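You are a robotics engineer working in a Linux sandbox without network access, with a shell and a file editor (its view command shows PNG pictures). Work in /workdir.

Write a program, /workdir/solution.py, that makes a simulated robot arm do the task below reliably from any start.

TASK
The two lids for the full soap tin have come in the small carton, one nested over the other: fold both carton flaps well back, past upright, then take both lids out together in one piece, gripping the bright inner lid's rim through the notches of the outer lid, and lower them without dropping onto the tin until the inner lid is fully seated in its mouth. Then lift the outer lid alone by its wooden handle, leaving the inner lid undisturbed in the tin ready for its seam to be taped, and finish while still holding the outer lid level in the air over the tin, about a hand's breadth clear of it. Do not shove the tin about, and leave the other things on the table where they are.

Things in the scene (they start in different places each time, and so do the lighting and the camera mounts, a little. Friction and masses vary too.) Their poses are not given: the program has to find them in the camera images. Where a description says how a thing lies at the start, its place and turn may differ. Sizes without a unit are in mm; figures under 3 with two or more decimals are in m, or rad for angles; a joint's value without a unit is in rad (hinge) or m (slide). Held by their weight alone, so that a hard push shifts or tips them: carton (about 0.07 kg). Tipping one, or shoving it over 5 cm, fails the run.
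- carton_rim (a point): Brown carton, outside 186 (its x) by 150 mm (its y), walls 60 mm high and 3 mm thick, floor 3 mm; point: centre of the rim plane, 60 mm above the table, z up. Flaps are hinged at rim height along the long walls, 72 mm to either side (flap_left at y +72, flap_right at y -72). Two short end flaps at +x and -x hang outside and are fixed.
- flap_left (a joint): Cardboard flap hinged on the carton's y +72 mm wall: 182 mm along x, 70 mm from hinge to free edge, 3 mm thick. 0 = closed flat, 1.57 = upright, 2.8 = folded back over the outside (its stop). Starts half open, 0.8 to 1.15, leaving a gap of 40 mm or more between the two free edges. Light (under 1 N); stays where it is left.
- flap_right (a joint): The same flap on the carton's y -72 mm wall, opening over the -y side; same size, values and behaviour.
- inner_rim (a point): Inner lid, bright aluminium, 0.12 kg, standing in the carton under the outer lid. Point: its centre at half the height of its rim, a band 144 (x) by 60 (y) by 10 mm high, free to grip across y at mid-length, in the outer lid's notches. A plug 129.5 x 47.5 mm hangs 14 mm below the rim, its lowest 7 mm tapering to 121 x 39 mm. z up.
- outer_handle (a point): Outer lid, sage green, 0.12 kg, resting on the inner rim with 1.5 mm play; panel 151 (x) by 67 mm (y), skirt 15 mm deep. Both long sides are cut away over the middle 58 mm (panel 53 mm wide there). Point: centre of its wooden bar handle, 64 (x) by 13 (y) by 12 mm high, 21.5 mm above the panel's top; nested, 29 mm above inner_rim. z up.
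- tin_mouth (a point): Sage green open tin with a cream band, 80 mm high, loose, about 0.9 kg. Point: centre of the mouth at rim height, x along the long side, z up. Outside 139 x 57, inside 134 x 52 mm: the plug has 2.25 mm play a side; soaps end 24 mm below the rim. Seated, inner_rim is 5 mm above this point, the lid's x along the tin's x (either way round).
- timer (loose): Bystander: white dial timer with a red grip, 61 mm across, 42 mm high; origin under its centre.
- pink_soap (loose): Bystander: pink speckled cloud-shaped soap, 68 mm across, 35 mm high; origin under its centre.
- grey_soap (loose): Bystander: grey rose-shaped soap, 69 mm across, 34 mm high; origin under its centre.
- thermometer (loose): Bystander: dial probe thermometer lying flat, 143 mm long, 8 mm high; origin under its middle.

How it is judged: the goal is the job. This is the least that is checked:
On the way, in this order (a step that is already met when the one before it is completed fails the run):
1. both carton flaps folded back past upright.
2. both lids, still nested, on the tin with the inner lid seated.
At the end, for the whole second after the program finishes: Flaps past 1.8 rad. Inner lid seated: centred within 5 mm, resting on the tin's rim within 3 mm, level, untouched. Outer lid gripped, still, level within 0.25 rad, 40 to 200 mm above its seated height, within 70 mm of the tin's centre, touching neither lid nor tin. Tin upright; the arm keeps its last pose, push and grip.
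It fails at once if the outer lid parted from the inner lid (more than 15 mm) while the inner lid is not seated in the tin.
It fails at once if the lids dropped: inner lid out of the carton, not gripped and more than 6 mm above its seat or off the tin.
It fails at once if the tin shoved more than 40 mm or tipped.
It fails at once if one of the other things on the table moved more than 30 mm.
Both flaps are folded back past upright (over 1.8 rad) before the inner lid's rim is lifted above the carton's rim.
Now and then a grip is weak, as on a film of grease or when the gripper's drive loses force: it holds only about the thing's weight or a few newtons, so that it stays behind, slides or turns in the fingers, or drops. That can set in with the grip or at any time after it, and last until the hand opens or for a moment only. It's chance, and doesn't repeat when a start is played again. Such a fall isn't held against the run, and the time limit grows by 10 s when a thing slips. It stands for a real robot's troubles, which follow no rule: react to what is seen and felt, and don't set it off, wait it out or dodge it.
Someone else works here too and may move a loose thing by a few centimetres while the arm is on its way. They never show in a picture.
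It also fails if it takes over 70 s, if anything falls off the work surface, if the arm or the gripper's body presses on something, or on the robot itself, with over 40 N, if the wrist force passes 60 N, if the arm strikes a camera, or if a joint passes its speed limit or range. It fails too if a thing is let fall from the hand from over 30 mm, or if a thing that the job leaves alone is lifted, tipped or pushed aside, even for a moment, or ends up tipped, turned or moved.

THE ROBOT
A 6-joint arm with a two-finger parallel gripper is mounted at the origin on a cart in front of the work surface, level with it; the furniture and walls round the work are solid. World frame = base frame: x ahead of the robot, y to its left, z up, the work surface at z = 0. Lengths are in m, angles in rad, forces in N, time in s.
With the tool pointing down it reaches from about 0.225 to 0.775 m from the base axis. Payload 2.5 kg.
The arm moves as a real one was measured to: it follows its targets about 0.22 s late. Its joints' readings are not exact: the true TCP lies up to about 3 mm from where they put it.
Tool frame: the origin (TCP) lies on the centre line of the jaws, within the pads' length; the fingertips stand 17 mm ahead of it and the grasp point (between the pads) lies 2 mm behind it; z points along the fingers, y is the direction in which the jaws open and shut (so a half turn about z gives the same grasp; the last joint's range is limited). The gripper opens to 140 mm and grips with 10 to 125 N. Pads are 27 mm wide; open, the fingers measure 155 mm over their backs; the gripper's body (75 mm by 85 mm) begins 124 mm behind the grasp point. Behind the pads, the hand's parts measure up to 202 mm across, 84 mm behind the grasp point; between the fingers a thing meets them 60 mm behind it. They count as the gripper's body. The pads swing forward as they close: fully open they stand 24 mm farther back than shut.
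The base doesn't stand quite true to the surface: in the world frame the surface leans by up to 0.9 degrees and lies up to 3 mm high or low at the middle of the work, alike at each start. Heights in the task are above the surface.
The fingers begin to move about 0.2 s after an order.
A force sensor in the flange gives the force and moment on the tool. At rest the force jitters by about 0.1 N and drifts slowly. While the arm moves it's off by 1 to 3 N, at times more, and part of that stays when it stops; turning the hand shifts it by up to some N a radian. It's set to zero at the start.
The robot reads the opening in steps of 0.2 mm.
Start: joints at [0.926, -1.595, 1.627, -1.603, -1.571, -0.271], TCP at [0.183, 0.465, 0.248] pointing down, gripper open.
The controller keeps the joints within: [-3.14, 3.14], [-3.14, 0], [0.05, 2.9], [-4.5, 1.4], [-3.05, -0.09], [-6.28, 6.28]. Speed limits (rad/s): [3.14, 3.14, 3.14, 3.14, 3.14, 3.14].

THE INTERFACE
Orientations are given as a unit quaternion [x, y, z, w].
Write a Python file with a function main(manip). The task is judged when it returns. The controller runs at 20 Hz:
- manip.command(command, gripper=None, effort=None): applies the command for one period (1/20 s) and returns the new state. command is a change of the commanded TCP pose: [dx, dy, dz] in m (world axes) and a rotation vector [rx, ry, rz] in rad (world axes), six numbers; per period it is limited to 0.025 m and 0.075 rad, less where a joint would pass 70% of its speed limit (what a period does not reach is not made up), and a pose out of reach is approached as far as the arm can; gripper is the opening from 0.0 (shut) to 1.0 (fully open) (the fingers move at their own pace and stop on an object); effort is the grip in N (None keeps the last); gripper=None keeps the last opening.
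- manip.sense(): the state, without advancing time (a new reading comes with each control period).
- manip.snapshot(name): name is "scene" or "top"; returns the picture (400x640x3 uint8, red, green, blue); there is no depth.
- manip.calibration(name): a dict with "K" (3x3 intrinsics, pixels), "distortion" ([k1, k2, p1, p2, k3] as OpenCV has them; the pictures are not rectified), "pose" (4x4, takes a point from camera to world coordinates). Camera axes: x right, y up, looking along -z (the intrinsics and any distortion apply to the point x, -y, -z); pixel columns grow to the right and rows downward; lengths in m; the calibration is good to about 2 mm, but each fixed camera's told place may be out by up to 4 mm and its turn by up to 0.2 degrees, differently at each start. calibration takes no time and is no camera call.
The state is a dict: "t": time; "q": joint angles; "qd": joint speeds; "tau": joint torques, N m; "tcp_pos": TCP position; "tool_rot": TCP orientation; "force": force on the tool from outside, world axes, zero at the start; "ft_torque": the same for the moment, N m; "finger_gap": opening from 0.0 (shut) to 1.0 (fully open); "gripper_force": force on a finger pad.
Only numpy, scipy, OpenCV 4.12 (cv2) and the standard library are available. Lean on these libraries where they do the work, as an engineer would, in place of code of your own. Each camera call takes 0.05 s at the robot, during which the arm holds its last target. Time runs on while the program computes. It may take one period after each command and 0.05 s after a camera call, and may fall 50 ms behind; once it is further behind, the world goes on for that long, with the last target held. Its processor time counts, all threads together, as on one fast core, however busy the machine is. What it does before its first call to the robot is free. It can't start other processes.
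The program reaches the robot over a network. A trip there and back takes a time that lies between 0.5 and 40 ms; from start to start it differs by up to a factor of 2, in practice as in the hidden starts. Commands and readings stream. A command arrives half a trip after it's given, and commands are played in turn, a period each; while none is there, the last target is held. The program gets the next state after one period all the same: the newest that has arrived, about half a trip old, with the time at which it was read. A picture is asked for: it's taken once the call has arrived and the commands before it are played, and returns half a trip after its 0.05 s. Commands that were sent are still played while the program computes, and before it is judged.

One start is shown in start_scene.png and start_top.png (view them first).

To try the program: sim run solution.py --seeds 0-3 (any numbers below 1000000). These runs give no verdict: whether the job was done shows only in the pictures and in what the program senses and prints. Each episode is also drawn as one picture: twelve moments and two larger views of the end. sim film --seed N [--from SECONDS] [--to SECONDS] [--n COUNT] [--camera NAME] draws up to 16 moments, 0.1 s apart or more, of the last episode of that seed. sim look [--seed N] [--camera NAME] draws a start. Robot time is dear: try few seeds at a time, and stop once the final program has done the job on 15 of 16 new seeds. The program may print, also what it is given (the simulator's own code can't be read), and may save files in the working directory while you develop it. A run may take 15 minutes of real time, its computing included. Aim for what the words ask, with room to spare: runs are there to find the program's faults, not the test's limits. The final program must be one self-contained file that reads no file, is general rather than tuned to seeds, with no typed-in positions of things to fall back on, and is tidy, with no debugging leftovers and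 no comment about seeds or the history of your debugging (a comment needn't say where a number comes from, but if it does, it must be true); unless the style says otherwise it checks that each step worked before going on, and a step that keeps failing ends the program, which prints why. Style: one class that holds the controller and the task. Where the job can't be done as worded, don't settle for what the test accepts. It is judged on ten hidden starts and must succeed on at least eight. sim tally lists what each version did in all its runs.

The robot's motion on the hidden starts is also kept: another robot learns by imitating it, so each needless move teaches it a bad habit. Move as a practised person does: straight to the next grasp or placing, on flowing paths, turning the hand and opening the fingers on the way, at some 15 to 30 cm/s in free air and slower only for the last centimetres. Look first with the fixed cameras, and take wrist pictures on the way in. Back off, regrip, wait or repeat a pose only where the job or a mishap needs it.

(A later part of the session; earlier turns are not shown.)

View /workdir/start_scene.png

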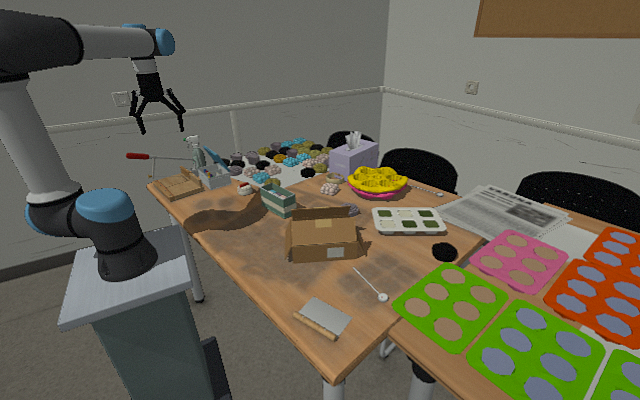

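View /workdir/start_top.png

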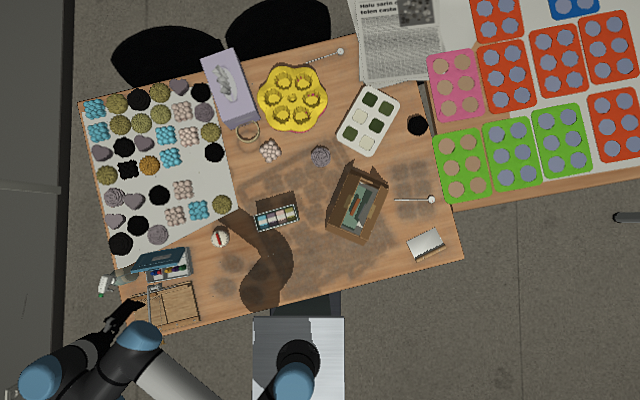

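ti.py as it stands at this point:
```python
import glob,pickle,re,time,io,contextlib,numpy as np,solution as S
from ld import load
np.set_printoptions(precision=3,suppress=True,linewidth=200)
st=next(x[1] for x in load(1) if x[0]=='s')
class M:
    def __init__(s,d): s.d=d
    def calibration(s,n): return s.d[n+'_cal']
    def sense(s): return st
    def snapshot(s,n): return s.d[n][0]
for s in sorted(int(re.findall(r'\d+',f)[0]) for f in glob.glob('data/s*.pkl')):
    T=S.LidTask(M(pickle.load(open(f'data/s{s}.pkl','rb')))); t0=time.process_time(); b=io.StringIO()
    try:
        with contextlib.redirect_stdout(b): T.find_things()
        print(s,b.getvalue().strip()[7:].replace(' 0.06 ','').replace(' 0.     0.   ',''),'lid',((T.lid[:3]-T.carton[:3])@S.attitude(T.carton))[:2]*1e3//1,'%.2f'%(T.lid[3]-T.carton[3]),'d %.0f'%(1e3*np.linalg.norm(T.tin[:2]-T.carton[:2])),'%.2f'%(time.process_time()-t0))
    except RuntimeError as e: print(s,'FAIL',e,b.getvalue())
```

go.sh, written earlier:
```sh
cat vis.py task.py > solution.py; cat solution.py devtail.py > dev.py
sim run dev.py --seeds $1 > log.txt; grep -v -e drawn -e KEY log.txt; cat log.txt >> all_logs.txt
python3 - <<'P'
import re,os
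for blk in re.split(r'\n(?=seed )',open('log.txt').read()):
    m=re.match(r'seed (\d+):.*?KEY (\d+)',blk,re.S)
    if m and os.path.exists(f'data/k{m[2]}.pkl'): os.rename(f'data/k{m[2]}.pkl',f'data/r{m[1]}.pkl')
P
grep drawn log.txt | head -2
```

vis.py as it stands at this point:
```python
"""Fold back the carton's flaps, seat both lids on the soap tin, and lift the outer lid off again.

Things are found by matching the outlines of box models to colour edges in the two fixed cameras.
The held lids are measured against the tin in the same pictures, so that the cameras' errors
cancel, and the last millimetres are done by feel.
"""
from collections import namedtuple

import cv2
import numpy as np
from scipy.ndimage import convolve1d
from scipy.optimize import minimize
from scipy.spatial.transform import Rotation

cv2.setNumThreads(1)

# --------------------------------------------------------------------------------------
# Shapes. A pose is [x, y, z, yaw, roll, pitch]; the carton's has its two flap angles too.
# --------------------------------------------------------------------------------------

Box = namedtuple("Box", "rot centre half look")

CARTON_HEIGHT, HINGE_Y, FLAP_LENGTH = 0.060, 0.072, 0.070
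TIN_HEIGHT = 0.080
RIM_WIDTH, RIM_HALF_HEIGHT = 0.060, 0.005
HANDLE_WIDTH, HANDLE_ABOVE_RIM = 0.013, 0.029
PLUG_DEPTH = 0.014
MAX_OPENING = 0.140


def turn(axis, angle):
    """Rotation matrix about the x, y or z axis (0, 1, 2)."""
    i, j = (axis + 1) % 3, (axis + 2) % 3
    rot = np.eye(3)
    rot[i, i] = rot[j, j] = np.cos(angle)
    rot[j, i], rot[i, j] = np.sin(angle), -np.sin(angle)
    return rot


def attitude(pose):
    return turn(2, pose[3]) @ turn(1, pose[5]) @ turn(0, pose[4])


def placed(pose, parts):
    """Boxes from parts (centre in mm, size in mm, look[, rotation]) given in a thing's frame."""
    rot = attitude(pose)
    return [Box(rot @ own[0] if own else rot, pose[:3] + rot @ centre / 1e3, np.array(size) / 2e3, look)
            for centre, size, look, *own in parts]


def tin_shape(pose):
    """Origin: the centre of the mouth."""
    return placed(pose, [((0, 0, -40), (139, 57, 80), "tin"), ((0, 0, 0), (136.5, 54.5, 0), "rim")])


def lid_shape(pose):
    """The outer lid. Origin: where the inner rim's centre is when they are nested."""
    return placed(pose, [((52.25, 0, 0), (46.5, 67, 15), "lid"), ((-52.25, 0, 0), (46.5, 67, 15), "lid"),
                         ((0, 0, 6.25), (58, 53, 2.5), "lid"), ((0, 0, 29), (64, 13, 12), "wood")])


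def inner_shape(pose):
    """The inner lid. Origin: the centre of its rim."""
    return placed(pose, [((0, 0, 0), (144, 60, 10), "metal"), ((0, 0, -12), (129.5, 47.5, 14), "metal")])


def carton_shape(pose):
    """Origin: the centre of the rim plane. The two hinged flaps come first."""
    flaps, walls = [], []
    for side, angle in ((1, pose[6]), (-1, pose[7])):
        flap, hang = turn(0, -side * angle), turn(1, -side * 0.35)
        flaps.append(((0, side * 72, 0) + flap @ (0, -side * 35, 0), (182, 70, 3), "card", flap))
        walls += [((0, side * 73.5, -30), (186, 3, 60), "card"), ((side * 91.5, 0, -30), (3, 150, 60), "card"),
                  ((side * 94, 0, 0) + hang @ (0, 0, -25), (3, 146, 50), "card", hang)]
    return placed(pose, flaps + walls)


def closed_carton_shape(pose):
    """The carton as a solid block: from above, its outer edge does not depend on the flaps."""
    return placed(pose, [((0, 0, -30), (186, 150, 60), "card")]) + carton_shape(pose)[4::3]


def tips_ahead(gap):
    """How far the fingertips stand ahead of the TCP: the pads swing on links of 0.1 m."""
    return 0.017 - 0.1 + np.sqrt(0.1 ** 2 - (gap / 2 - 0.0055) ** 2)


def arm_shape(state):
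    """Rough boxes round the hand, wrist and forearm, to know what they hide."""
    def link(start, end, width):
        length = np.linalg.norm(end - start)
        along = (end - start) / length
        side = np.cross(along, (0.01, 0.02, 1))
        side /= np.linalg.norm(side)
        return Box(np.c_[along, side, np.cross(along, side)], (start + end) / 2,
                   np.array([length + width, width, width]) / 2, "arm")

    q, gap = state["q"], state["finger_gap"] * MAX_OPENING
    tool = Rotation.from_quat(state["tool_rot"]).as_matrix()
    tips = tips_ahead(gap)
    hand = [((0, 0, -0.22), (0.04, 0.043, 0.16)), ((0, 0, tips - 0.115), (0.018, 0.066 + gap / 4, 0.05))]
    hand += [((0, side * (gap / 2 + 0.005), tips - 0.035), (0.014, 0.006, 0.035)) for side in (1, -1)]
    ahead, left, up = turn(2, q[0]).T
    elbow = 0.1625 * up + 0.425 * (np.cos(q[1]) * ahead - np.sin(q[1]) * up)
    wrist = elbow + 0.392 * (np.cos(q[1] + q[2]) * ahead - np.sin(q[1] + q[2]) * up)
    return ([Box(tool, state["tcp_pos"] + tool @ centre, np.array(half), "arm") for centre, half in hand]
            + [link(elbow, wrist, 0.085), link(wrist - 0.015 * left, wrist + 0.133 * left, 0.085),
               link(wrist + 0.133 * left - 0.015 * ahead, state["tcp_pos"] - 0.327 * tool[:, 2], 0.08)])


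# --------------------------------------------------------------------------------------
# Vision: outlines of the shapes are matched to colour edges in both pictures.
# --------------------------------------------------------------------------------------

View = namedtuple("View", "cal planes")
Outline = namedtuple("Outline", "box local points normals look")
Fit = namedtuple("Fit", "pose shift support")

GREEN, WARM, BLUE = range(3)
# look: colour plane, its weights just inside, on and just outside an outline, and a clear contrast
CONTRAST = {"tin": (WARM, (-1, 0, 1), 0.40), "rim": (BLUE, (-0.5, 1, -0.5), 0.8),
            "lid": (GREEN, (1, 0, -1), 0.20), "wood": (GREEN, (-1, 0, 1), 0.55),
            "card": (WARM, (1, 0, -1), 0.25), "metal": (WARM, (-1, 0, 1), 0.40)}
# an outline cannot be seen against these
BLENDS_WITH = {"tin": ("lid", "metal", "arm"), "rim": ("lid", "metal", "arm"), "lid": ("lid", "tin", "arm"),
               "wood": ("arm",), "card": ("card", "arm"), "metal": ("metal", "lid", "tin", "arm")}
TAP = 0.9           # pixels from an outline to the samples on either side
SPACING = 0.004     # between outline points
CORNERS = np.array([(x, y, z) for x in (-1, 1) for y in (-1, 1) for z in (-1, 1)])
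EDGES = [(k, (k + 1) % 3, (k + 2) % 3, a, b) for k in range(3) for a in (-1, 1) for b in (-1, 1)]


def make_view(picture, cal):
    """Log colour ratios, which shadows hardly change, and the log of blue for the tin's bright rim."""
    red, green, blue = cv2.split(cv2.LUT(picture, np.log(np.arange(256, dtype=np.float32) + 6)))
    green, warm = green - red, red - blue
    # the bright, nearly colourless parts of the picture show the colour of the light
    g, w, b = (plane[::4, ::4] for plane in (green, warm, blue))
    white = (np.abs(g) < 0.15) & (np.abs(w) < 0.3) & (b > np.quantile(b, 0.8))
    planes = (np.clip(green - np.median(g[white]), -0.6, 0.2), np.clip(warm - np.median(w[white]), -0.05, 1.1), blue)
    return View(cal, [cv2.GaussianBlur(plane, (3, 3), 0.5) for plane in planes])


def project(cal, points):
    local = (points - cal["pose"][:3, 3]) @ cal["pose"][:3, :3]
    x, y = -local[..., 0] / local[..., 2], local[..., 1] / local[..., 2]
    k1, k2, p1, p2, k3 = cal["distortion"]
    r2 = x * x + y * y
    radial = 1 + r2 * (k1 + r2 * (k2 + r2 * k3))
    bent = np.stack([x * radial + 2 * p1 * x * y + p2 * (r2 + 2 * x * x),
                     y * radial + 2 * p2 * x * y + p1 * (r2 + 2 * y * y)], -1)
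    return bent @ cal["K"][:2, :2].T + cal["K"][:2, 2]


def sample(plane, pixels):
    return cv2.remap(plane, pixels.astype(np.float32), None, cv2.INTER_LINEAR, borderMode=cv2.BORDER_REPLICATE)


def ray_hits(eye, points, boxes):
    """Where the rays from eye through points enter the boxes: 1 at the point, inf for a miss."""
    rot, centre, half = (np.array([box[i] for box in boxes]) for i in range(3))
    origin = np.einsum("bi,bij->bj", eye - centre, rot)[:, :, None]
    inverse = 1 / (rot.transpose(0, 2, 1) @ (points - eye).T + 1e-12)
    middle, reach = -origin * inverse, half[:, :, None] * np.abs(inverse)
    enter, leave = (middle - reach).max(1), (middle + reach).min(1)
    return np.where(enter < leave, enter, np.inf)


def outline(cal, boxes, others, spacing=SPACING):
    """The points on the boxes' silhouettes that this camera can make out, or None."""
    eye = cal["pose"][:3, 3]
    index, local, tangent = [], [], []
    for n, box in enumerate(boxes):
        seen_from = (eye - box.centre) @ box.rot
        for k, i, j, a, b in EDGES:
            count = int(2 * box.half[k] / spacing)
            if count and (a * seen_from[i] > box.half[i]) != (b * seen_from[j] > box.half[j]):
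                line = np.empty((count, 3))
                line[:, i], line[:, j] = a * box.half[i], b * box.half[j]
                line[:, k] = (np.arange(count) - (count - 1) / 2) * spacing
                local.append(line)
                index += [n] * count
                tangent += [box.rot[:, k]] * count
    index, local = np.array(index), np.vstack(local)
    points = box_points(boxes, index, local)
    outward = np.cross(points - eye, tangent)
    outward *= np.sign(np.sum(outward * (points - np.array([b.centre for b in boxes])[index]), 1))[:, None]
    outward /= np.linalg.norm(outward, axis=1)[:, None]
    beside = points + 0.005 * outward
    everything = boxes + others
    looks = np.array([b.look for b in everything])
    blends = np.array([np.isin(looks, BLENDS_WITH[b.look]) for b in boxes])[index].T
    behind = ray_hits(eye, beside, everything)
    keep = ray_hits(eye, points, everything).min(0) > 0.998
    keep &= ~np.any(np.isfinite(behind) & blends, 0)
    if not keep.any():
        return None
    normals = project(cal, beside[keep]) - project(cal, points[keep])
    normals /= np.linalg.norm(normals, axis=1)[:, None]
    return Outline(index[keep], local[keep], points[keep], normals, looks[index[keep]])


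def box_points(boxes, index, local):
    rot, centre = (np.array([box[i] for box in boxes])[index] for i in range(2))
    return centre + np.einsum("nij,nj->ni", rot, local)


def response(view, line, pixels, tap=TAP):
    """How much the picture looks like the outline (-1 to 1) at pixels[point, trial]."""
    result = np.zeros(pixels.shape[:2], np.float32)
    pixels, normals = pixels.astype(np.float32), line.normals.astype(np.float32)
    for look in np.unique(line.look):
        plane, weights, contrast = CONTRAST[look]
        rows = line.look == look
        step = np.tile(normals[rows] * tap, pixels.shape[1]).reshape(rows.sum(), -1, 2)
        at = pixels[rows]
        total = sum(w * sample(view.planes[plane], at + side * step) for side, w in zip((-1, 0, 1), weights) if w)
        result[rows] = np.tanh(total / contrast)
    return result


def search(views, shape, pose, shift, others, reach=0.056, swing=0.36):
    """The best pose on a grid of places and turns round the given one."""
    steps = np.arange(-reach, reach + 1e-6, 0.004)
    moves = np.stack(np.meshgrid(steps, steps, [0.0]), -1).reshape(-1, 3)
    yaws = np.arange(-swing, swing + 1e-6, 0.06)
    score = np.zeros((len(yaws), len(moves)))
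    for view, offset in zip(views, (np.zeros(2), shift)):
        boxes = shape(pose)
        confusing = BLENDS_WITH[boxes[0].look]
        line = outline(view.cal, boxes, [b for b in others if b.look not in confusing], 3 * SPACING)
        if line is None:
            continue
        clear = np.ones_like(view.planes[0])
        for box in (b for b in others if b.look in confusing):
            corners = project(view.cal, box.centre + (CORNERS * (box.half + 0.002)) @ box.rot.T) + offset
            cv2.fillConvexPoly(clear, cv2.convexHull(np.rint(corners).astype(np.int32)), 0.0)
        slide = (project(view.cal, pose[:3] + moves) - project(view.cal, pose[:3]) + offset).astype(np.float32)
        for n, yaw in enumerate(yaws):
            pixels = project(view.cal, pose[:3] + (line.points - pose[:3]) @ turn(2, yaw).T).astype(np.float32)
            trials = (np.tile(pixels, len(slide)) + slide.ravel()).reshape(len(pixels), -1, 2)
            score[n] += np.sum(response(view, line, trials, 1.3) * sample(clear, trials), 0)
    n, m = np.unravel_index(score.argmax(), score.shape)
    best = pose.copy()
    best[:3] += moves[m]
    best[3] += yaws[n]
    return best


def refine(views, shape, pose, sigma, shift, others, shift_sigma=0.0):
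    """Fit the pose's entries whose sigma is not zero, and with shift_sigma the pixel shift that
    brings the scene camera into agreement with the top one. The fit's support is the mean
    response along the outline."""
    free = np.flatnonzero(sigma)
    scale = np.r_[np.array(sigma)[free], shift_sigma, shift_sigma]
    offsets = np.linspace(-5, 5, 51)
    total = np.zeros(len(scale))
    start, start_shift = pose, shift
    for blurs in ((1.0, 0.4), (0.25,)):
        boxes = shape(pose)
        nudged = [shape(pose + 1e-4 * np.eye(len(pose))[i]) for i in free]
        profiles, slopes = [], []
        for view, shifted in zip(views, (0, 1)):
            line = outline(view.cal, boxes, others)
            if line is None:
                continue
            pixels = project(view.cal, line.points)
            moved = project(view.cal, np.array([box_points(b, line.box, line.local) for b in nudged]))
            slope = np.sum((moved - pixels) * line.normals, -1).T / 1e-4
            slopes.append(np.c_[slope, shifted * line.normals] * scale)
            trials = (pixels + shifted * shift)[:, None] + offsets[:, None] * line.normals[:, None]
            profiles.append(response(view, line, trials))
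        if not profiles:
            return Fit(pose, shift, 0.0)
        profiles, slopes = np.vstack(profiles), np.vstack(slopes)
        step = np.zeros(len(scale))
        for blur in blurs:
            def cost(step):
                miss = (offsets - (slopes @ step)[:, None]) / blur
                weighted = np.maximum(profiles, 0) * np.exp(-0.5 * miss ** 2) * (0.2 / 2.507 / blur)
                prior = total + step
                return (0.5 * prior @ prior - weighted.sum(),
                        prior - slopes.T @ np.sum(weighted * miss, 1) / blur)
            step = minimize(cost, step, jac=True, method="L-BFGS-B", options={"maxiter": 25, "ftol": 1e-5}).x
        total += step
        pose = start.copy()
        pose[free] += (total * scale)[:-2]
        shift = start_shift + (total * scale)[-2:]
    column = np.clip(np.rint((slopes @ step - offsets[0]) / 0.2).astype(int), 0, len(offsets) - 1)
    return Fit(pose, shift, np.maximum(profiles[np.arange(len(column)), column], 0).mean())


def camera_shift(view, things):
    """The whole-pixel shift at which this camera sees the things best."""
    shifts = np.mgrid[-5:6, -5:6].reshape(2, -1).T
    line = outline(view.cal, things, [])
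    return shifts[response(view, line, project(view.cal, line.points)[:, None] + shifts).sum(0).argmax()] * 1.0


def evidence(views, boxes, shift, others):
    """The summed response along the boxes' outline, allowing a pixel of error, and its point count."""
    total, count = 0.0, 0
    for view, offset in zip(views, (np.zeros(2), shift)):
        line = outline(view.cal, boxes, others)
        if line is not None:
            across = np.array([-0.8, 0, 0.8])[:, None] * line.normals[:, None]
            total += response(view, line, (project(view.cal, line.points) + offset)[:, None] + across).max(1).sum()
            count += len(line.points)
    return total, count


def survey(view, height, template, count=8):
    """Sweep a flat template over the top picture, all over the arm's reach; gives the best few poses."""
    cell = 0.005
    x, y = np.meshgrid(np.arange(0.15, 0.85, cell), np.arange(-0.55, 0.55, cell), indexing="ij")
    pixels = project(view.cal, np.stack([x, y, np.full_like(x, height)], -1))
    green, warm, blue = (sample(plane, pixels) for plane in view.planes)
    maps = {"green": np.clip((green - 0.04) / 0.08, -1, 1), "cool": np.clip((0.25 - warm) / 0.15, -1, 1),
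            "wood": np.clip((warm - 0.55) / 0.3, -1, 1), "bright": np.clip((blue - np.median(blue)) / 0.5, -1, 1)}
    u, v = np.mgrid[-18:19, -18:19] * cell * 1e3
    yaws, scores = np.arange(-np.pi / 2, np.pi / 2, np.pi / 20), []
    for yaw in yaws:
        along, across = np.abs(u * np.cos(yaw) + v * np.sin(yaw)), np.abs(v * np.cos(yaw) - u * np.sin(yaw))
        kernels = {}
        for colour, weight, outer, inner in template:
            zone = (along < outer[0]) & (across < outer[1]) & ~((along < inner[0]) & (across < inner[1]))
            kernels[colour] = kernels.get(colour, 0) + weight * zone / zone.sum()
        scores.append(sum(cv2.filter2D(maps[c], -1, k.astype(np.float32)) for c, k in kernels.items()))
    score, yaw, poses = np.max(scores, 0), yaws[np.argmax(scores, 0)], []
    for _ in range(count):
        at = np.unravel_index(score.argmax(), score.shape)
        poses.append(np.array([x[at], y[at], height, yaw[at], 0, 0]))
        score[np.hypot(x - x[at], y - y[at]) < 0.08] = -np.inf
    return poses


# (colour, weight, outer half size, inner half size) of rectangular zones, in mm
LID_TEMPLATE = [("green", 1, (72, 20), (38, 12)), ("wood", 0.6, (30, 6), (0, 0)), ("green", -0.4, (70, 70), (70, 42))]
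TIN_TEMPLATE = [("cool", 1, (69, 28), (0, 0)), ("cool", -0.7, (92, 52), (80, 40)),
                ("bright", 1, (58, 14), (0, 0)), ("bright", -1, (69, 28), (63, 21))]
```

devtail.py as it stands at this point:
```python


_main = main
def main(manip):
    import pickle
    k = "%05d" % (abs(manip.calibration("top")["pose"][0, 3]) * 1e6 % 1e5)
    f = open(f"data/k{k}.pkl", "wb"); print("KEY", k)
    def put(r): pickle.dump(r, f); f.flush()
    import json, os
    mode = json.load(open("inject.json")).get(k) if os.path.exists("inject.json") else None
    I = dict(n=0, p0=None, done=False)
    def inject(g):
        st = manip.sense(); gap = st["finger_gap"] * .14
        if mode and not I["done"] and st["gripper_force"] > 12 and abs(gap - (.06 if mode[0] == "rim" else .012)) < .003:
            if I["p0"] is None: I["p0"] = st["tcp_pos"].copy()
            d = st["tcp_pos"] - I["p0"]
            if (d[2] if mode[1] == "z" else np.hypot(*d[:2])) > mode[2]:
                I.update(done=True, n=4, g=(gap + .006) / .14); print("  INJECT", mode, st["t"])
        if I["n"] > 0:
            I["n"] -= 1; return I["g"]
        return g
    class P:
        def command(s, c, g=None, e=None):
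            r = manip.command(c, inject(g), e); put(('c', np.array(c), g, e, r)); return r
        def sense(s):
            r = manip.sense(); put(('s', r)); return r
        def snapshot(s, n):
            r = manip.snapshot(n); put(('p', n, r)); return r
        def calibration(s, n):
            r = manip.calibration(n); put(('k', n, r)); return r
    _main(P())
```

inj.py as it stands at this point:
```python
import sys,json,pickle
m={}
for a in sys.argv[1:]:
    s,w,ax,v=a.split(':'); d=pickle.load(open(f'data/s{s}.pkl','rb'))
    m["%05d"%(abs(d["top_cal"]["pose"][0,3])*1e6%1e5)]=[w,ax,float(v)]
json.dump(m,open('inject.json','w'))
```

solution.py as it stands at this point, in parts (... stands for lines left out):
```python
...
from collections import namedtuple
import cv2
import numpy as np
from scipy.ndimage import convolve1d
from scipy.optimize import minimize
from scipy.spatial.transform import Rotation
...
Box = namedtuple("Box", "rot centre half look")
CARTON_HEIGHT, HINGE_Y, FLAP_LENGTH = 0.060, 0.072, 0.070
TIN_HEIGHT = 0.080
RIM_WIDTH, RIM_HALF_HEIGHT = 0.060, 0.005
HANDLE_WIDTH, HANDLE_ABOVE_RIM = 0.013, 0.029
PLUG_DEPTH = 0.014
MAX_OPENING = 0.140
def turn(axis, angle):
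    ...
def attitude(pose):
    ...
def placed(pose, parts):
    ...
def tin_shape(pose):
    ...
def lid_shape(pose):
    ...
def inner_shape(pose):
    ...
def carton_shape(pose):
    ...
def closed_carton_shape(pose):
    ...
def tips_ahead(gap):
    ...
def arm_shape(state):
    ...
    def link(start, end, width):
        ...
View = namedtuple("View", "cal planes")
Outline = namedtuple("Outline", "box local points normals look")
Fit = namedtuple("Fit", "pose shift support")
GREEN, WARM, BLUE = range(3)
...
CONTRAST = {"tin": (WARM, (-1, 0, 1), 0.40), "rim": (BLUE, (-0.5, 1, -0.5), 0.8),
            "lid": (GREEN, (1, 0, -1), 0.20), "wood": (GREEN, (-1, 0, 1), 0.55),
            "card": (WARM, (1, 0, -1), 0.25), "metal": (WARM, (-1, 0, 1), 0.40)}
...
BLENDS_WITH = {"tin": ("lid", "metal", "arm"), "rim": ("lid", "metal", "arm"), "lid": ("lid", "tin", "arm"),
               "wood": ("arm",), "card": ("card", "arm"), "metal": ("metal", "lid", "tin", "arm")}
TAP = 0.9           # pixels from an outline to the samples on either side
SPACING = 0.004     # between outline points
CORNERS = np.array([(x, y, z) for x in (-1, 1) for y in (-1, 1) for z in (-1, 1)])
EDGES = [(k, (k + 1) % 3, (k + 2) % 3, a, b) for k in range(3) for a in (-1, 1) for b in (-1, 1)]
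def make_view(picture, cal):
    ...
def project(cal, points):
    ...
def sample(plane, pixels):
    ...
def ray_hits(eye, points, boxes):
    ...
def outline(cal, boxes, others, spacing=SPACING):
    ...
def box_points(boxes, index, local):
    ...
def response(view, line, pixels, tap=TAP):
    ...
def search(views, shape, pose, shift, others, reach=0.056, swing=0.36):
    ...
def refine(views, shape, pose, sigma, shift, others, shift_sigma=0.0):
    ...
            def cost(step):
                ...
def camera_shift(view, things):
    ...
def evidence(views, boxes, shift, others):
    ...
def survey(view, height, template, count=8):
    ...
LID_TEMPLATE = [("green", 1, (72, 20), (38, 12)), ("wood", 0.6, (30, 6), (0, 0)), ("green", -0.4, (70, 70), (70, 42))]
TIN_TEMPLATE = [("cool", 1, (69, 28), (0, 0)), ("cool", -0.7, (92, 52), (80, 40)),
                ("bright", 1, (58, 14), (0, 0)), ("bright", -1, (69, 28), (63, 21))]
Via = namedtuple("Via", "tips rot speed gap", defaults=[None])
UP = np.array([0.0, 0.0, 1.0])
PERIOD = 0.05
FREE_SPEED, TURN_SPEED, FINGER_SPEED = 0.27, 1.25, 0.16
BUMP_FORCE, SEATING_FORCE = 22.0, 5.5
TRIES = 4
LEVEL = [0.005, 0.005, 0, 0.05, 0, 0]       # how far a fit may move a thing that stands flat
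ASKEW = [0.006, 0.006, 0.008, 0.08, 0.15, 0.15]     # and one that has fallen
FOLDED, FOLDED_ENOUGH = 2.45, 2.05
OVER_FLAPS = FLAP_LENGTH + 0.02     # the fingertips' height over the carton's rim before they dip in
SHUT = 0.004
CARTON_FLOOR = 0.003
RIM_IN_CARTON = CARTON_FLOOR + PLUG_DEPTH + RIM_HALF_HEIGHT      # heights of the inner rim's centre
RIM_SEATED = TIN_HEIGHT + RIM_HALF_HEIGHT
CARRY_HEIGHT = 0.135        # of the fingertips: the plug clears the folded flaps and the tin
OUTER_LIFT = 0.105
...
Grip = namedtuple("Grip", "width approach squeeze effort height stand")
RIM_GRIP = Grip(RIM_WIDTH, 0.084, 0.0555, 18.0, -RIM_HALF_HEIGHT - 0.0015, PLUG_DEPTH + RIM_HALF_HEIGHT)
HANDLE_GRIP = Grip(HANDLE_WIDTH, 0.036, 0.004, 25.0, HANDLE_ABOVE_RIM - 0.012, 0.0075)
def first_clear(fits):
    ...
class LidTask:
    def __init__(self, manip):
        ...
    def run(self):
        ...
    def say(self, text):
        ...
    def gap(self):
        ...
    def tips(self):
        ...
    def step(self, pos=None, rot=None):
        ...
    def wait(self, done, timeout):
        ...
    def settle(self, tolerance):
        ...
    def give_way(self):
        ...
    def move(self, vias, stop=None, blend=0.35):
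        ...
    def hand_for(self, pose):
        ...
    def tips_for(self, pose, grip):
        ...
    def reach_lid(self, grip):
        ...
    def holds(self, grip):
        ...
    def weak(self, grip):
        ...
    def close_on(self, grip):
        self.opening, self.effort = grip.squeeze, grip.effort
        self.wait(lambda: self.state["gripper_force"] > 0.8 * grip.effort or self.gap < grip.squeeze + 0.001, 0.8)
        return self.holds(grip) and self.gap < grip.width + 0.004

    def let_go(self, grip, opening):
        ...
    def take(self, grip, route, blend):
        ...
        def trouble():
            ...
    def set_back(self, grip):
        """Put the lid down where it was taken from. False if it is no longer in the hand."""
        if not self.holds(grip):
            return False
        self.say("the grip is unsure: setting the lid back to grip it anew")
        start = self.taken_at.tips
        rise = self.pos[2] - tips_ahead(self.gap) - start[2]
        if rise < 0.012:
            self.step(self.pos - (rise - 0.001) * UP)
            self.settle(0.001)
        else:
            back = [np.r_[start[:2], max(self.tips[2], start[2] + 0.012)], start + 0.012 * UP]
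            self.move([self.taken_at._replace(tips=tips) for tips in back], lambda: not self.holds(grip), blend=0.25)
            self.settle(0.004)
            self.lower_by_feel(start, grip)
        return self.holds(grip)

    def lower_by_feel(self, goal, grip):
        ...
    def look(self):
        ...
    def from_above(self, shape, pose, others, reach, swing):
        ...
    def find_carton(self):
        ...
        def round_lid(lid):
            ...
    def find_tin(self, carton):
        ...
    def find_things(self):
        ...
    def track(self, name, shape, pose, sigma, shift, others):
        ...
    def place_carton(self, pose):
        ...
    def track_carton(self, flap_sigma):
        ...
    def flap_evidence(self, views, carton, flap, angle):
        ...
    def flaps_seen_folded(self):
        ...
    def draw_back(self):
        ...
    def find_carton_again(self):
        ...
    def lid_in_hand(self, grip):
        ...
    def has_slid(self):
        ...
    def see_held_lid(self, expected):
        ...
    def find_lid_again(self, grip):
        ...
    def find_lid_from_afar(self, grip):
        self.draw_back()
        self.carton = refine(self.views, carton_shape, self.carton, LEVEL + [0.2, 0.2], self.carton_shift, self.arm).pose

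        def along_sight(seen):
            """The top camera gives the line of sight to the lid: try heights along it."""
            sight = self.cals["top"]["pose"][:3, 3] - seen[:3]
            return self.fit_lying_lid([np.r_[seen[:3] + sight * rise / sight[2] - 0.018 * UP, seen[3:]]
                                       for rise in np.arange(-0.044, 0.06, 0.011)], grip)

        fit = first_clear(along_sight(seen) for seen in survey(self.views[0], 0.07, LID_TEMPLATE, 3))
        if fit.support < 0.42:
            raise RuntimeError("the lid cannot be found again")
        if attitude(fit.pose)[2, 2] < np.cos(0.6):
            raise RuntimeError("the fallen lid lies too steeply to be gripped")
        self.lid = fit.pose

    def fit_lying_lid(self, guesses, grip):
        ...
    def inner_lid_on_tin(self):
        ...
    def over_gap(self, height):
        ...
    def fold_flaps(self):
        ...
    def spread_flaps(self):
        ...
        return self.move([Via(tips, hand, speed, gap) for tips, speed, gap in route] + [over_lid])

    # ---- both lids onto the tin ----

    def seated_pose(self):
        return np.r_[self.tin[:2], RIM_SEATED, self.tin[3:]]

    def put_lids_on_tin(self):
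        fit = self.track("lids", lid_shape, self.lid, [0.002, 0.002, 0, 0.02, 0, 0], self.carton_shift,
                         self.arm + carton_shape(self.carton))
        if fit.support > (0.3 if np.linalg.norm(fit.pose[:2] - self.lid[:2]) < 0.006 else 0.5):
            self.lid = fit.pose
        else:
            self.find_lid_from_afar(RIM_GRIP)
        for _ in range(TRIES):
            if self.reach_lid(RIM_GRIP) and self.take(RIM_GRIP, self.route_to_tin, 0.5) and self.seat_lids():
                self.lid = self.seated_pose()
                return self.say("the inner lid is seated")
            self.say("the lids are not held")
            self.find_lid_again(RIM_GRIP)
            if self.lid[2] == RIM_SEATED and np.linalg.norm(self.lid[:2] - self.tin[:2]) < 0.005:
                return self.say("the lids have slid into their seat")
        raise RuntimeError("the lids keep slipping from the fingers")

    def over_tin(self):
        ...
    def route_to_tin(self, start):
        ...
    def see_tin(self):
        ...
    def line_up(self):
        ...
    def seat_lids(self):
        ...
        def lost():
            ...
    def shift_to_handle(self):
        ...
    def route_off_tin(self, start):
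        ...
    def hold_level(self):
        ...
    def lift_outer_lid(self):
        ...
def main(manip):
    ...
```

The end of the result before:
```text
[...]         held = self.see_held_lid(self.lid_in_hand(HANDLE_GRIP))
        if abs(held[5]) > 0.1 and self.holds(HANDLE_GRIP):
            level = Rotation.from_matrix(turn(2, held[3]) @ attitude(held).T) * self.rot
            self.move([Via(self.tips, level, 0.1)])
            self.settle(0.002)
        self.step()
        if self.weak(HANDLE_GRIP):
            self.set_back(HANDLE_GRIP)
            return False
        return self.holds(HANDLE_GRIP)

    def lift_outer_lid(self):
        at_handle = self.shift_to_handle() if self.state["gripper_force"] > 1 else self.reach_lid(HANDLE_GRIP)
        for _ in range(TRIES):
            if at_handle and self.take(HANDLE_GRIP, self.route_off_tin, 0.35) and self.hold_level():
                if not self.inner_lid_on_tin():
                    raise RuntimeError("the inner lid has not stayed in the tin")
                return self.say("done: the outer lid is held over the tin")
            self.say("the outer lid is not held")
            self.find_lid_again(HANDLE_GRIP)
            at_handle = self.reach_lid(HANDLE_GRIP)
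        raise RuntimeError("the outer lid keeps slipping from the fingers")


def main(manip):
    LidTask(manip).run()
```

```bash
cd /workdir; python3 - <<'E'
t=open('task.py').read()
def between(a,b,new):
    global t
    i=t.index(a); j=t.index(b,i); t=t[:i]+new+t[j:]
def rep(a,b):
    global t
    assert t.count(a)==1,a
    t=t.replace(a,b)
between("        rise = self.pos[2]","        return self.holds(grip)\n\n    def lower",'''        if self.tips[2] < start[2] + 0.012:
            self.give_way()
        else:
            back = [np.r_[start[:2], self.tips[2]], start + 0.012 * UP]
            self.move([self.taken_at._replace(tips=tips) for tips in back], lambda: not self.holds(grip), blend=0.25)
        self.settle(0.003)
        if self.pos[2] - tips_ahead(self.gap) > start[2] + 0.002:
            self.lower_by_feel(start, grip)
''')
rep("if self.lid[2] == RIM_SEATED and np.linalg.norm(self.lid[:2] - self.tin[:2]) < 0.005:","offset = self.lid[:3] - self.seated_pose()[:3]\n            if np.linalg.norm(offset[:2]) < 0.005 and abs(offset[2]) < 0.001 and not self.lid[4:].any():")
rep("""        self.carton = refine(self.views, carton_shape, self.carton, LEVEL + [0.2, 0.2], self.carton_shift, self.arm).pose
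""","""        self.carton = refine(self.views, carton_shape, self.carton, LEVEL + [0.2, 0.2], self.carton_shift,
                             self.arm).pose
""")
rep('''        if fit.support > (0.3 if np.linalg.norm(fit.pose[:2] - self.lid[:2]) < 0.006 else 0.5):''','''        moved = np.linalg.norm(fit.pose[:2] - self.lid[:2]) > 0.006
        if fit.support > (0.55 if moved else 0.35):''')
rep("    def put_lids_on_tin(self):\n",'    def put_lids_on_tin(self):\n        """Starts over the open carton, with the pictures that showed the flaps folded."""\n')
open('task.py','w').write(t)
t=open('vis.py').read()
rep(', "metal": (WARM, (-1, 0, 1), 0.40)','');rep(', "metal": ("metal", "lid", "tin", "arm")','')
rep('''    offsets = np.linspace(-5, 5, 51)
''','''    offsets, interval = np.linspace(-5, 5, 51, retstep=True)     # pixels across the outline
''')
rep("(0.2 / 2.507 / blur)","interval / (np.sqrt(2 * np.pi) * blur)")
rep("offsets[0]) / 0.2)","offsets[0]) / interval)")
rep("weighted = np.maximum(profiles, 0) * np.exp","weighted = profiles * np.exp")
rep("profiles, slopes = np.vstack(profiles), np.vstack(slopes)","profiles, slopes = np.maximum(np.vstack(profiles), 0), np.vstack(slopes)")
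rep("np.maximum(profiles[np.arange(len(column)), column], 0).mean()","profiles[np.arange(len(column)), column].mean()")
rep("def closed_carton_shape","def carton_block")
open('vis.py','w').write(t)
t=open('task.py').read(); rep("closed_carton_shape","carton_block"); open('task.py','w').write(t)
t=open('devtail.py').read()
t=t.replace('''I.update(done=True, n=4, g=(gap + .006) / .14);''','''I.update(done=True, n=4 * (len(mode) == 3), g=(gap + .006) / .14, weak=len(mode) > 3);''')
t=t.replace('''put(('c', np.array(c), g, e, r)); return r''','''put(('c', np.array(c), g, e, r)); return fake(r)''').replace("put(('s', r)); return r","put(('s', r)); return fake(r)")
t=t.replace("    class P:",'''    def fake(r):
        if I.get("weak") and r["gripper_force"] < 1: I["weak"] = False
        return dict(r, gripper_force=6.0) if I.get("weak") else r
    class P:''')
open('devtail.py','w').write(t)
t=open('inj.py').read().replace("s,w,ax,v=a","s,w,ax,v,*x=a").replace("float(v)]","float(v)]+x"); open('inj.py','w').write(t)
E
python3 inj.py 110:rim:z:0.0005:w 111:rim:z:0.03:w 112:han:z:0.099:w 113:rim:xy:0.1:w; bash go.sh 110-113; python3 ti.py | awk '/FAIL/{print} END{print NR}'
```

```text
seed 110: ran (18.04 s, 0.44 s of it while the program computed)
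  peaks (forces smoothed over 0.04 s; joint_speed as a share of its limit): {'wrist_N': 16.16, 'joint_speed': 0.19}
  printed:
      6.1 s: the flaps stand at 2.39 and 2.51 rad
      INJECT ['rim', 'z', 0.0005, 'w'] 7.8417
      7.9 s: the grip is unsure: setting the lid back to grip it anew
     14.0 s: the inner lid is seated
     16.7 s: done: the outer lid is held over the tin
seed 111: ran (21.09 s, 0.43 s of it while the program computed)
  peaks (forces smoothed over 0.04 s; joint_speed as a share of its limit): {'wrist_N': 18.59, 'joint_speed': 0.26}
  printed:
      7.1 s: the flaps stand at 2.44 and 2.52 rad
      INJECT ['rim', 'z', 0.03, 'w'] 9.2333
      9.3 s: the grip is unsure: setting the lid back to grip it anew
     17.0 s: the inner lid is seated
     19.8 s: done: the outer lid is held over the tin
seed 112: ran (22.99 s, 0.45 s of it while the program computed)
  peaks (forces smoothed over 0.04 s; joint_speed as a share of its limit): {'wrist_N': 10.16, 'joint_speed': 0.25}
  printed:
      7.0 s: the flaps stand at 2.49 and 2.46 rad
     12.8 s: the inner lid is seated
      INJECT ['han', 'z', 0.099, 'w'] 15.3583
     15.6 s: the grip is unsure: setting the lid back to grip it anew
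     17.9 s: the outer lid is not held
     21.7 s: done: the outer lid is held over the tin
seed 113: ran (20.42 s, 0.41 s of it while the program computed)
  peaks (forces smoothed over 0.04 s; joint_speed as a share of its limit): {'wrist_N': 9.89, 'joint_speed': 0.24}
  printed:
      7.2 s: the flaps stand at 2.42 and 2.47 rad
      9.1 s: the lids are not held
      INJECT ['rim', 'xy', 0.1, 'w'] 12.8583
     16.3 s: the inner lid is seated
     19.1 s: done: the outer lid is held over the tin
4 run
seed 110 drawn, picture: /workdir/pics/film_111_110.png
seed 111 drawn, picture: /workdir/pics/film_111_111.png
63
```

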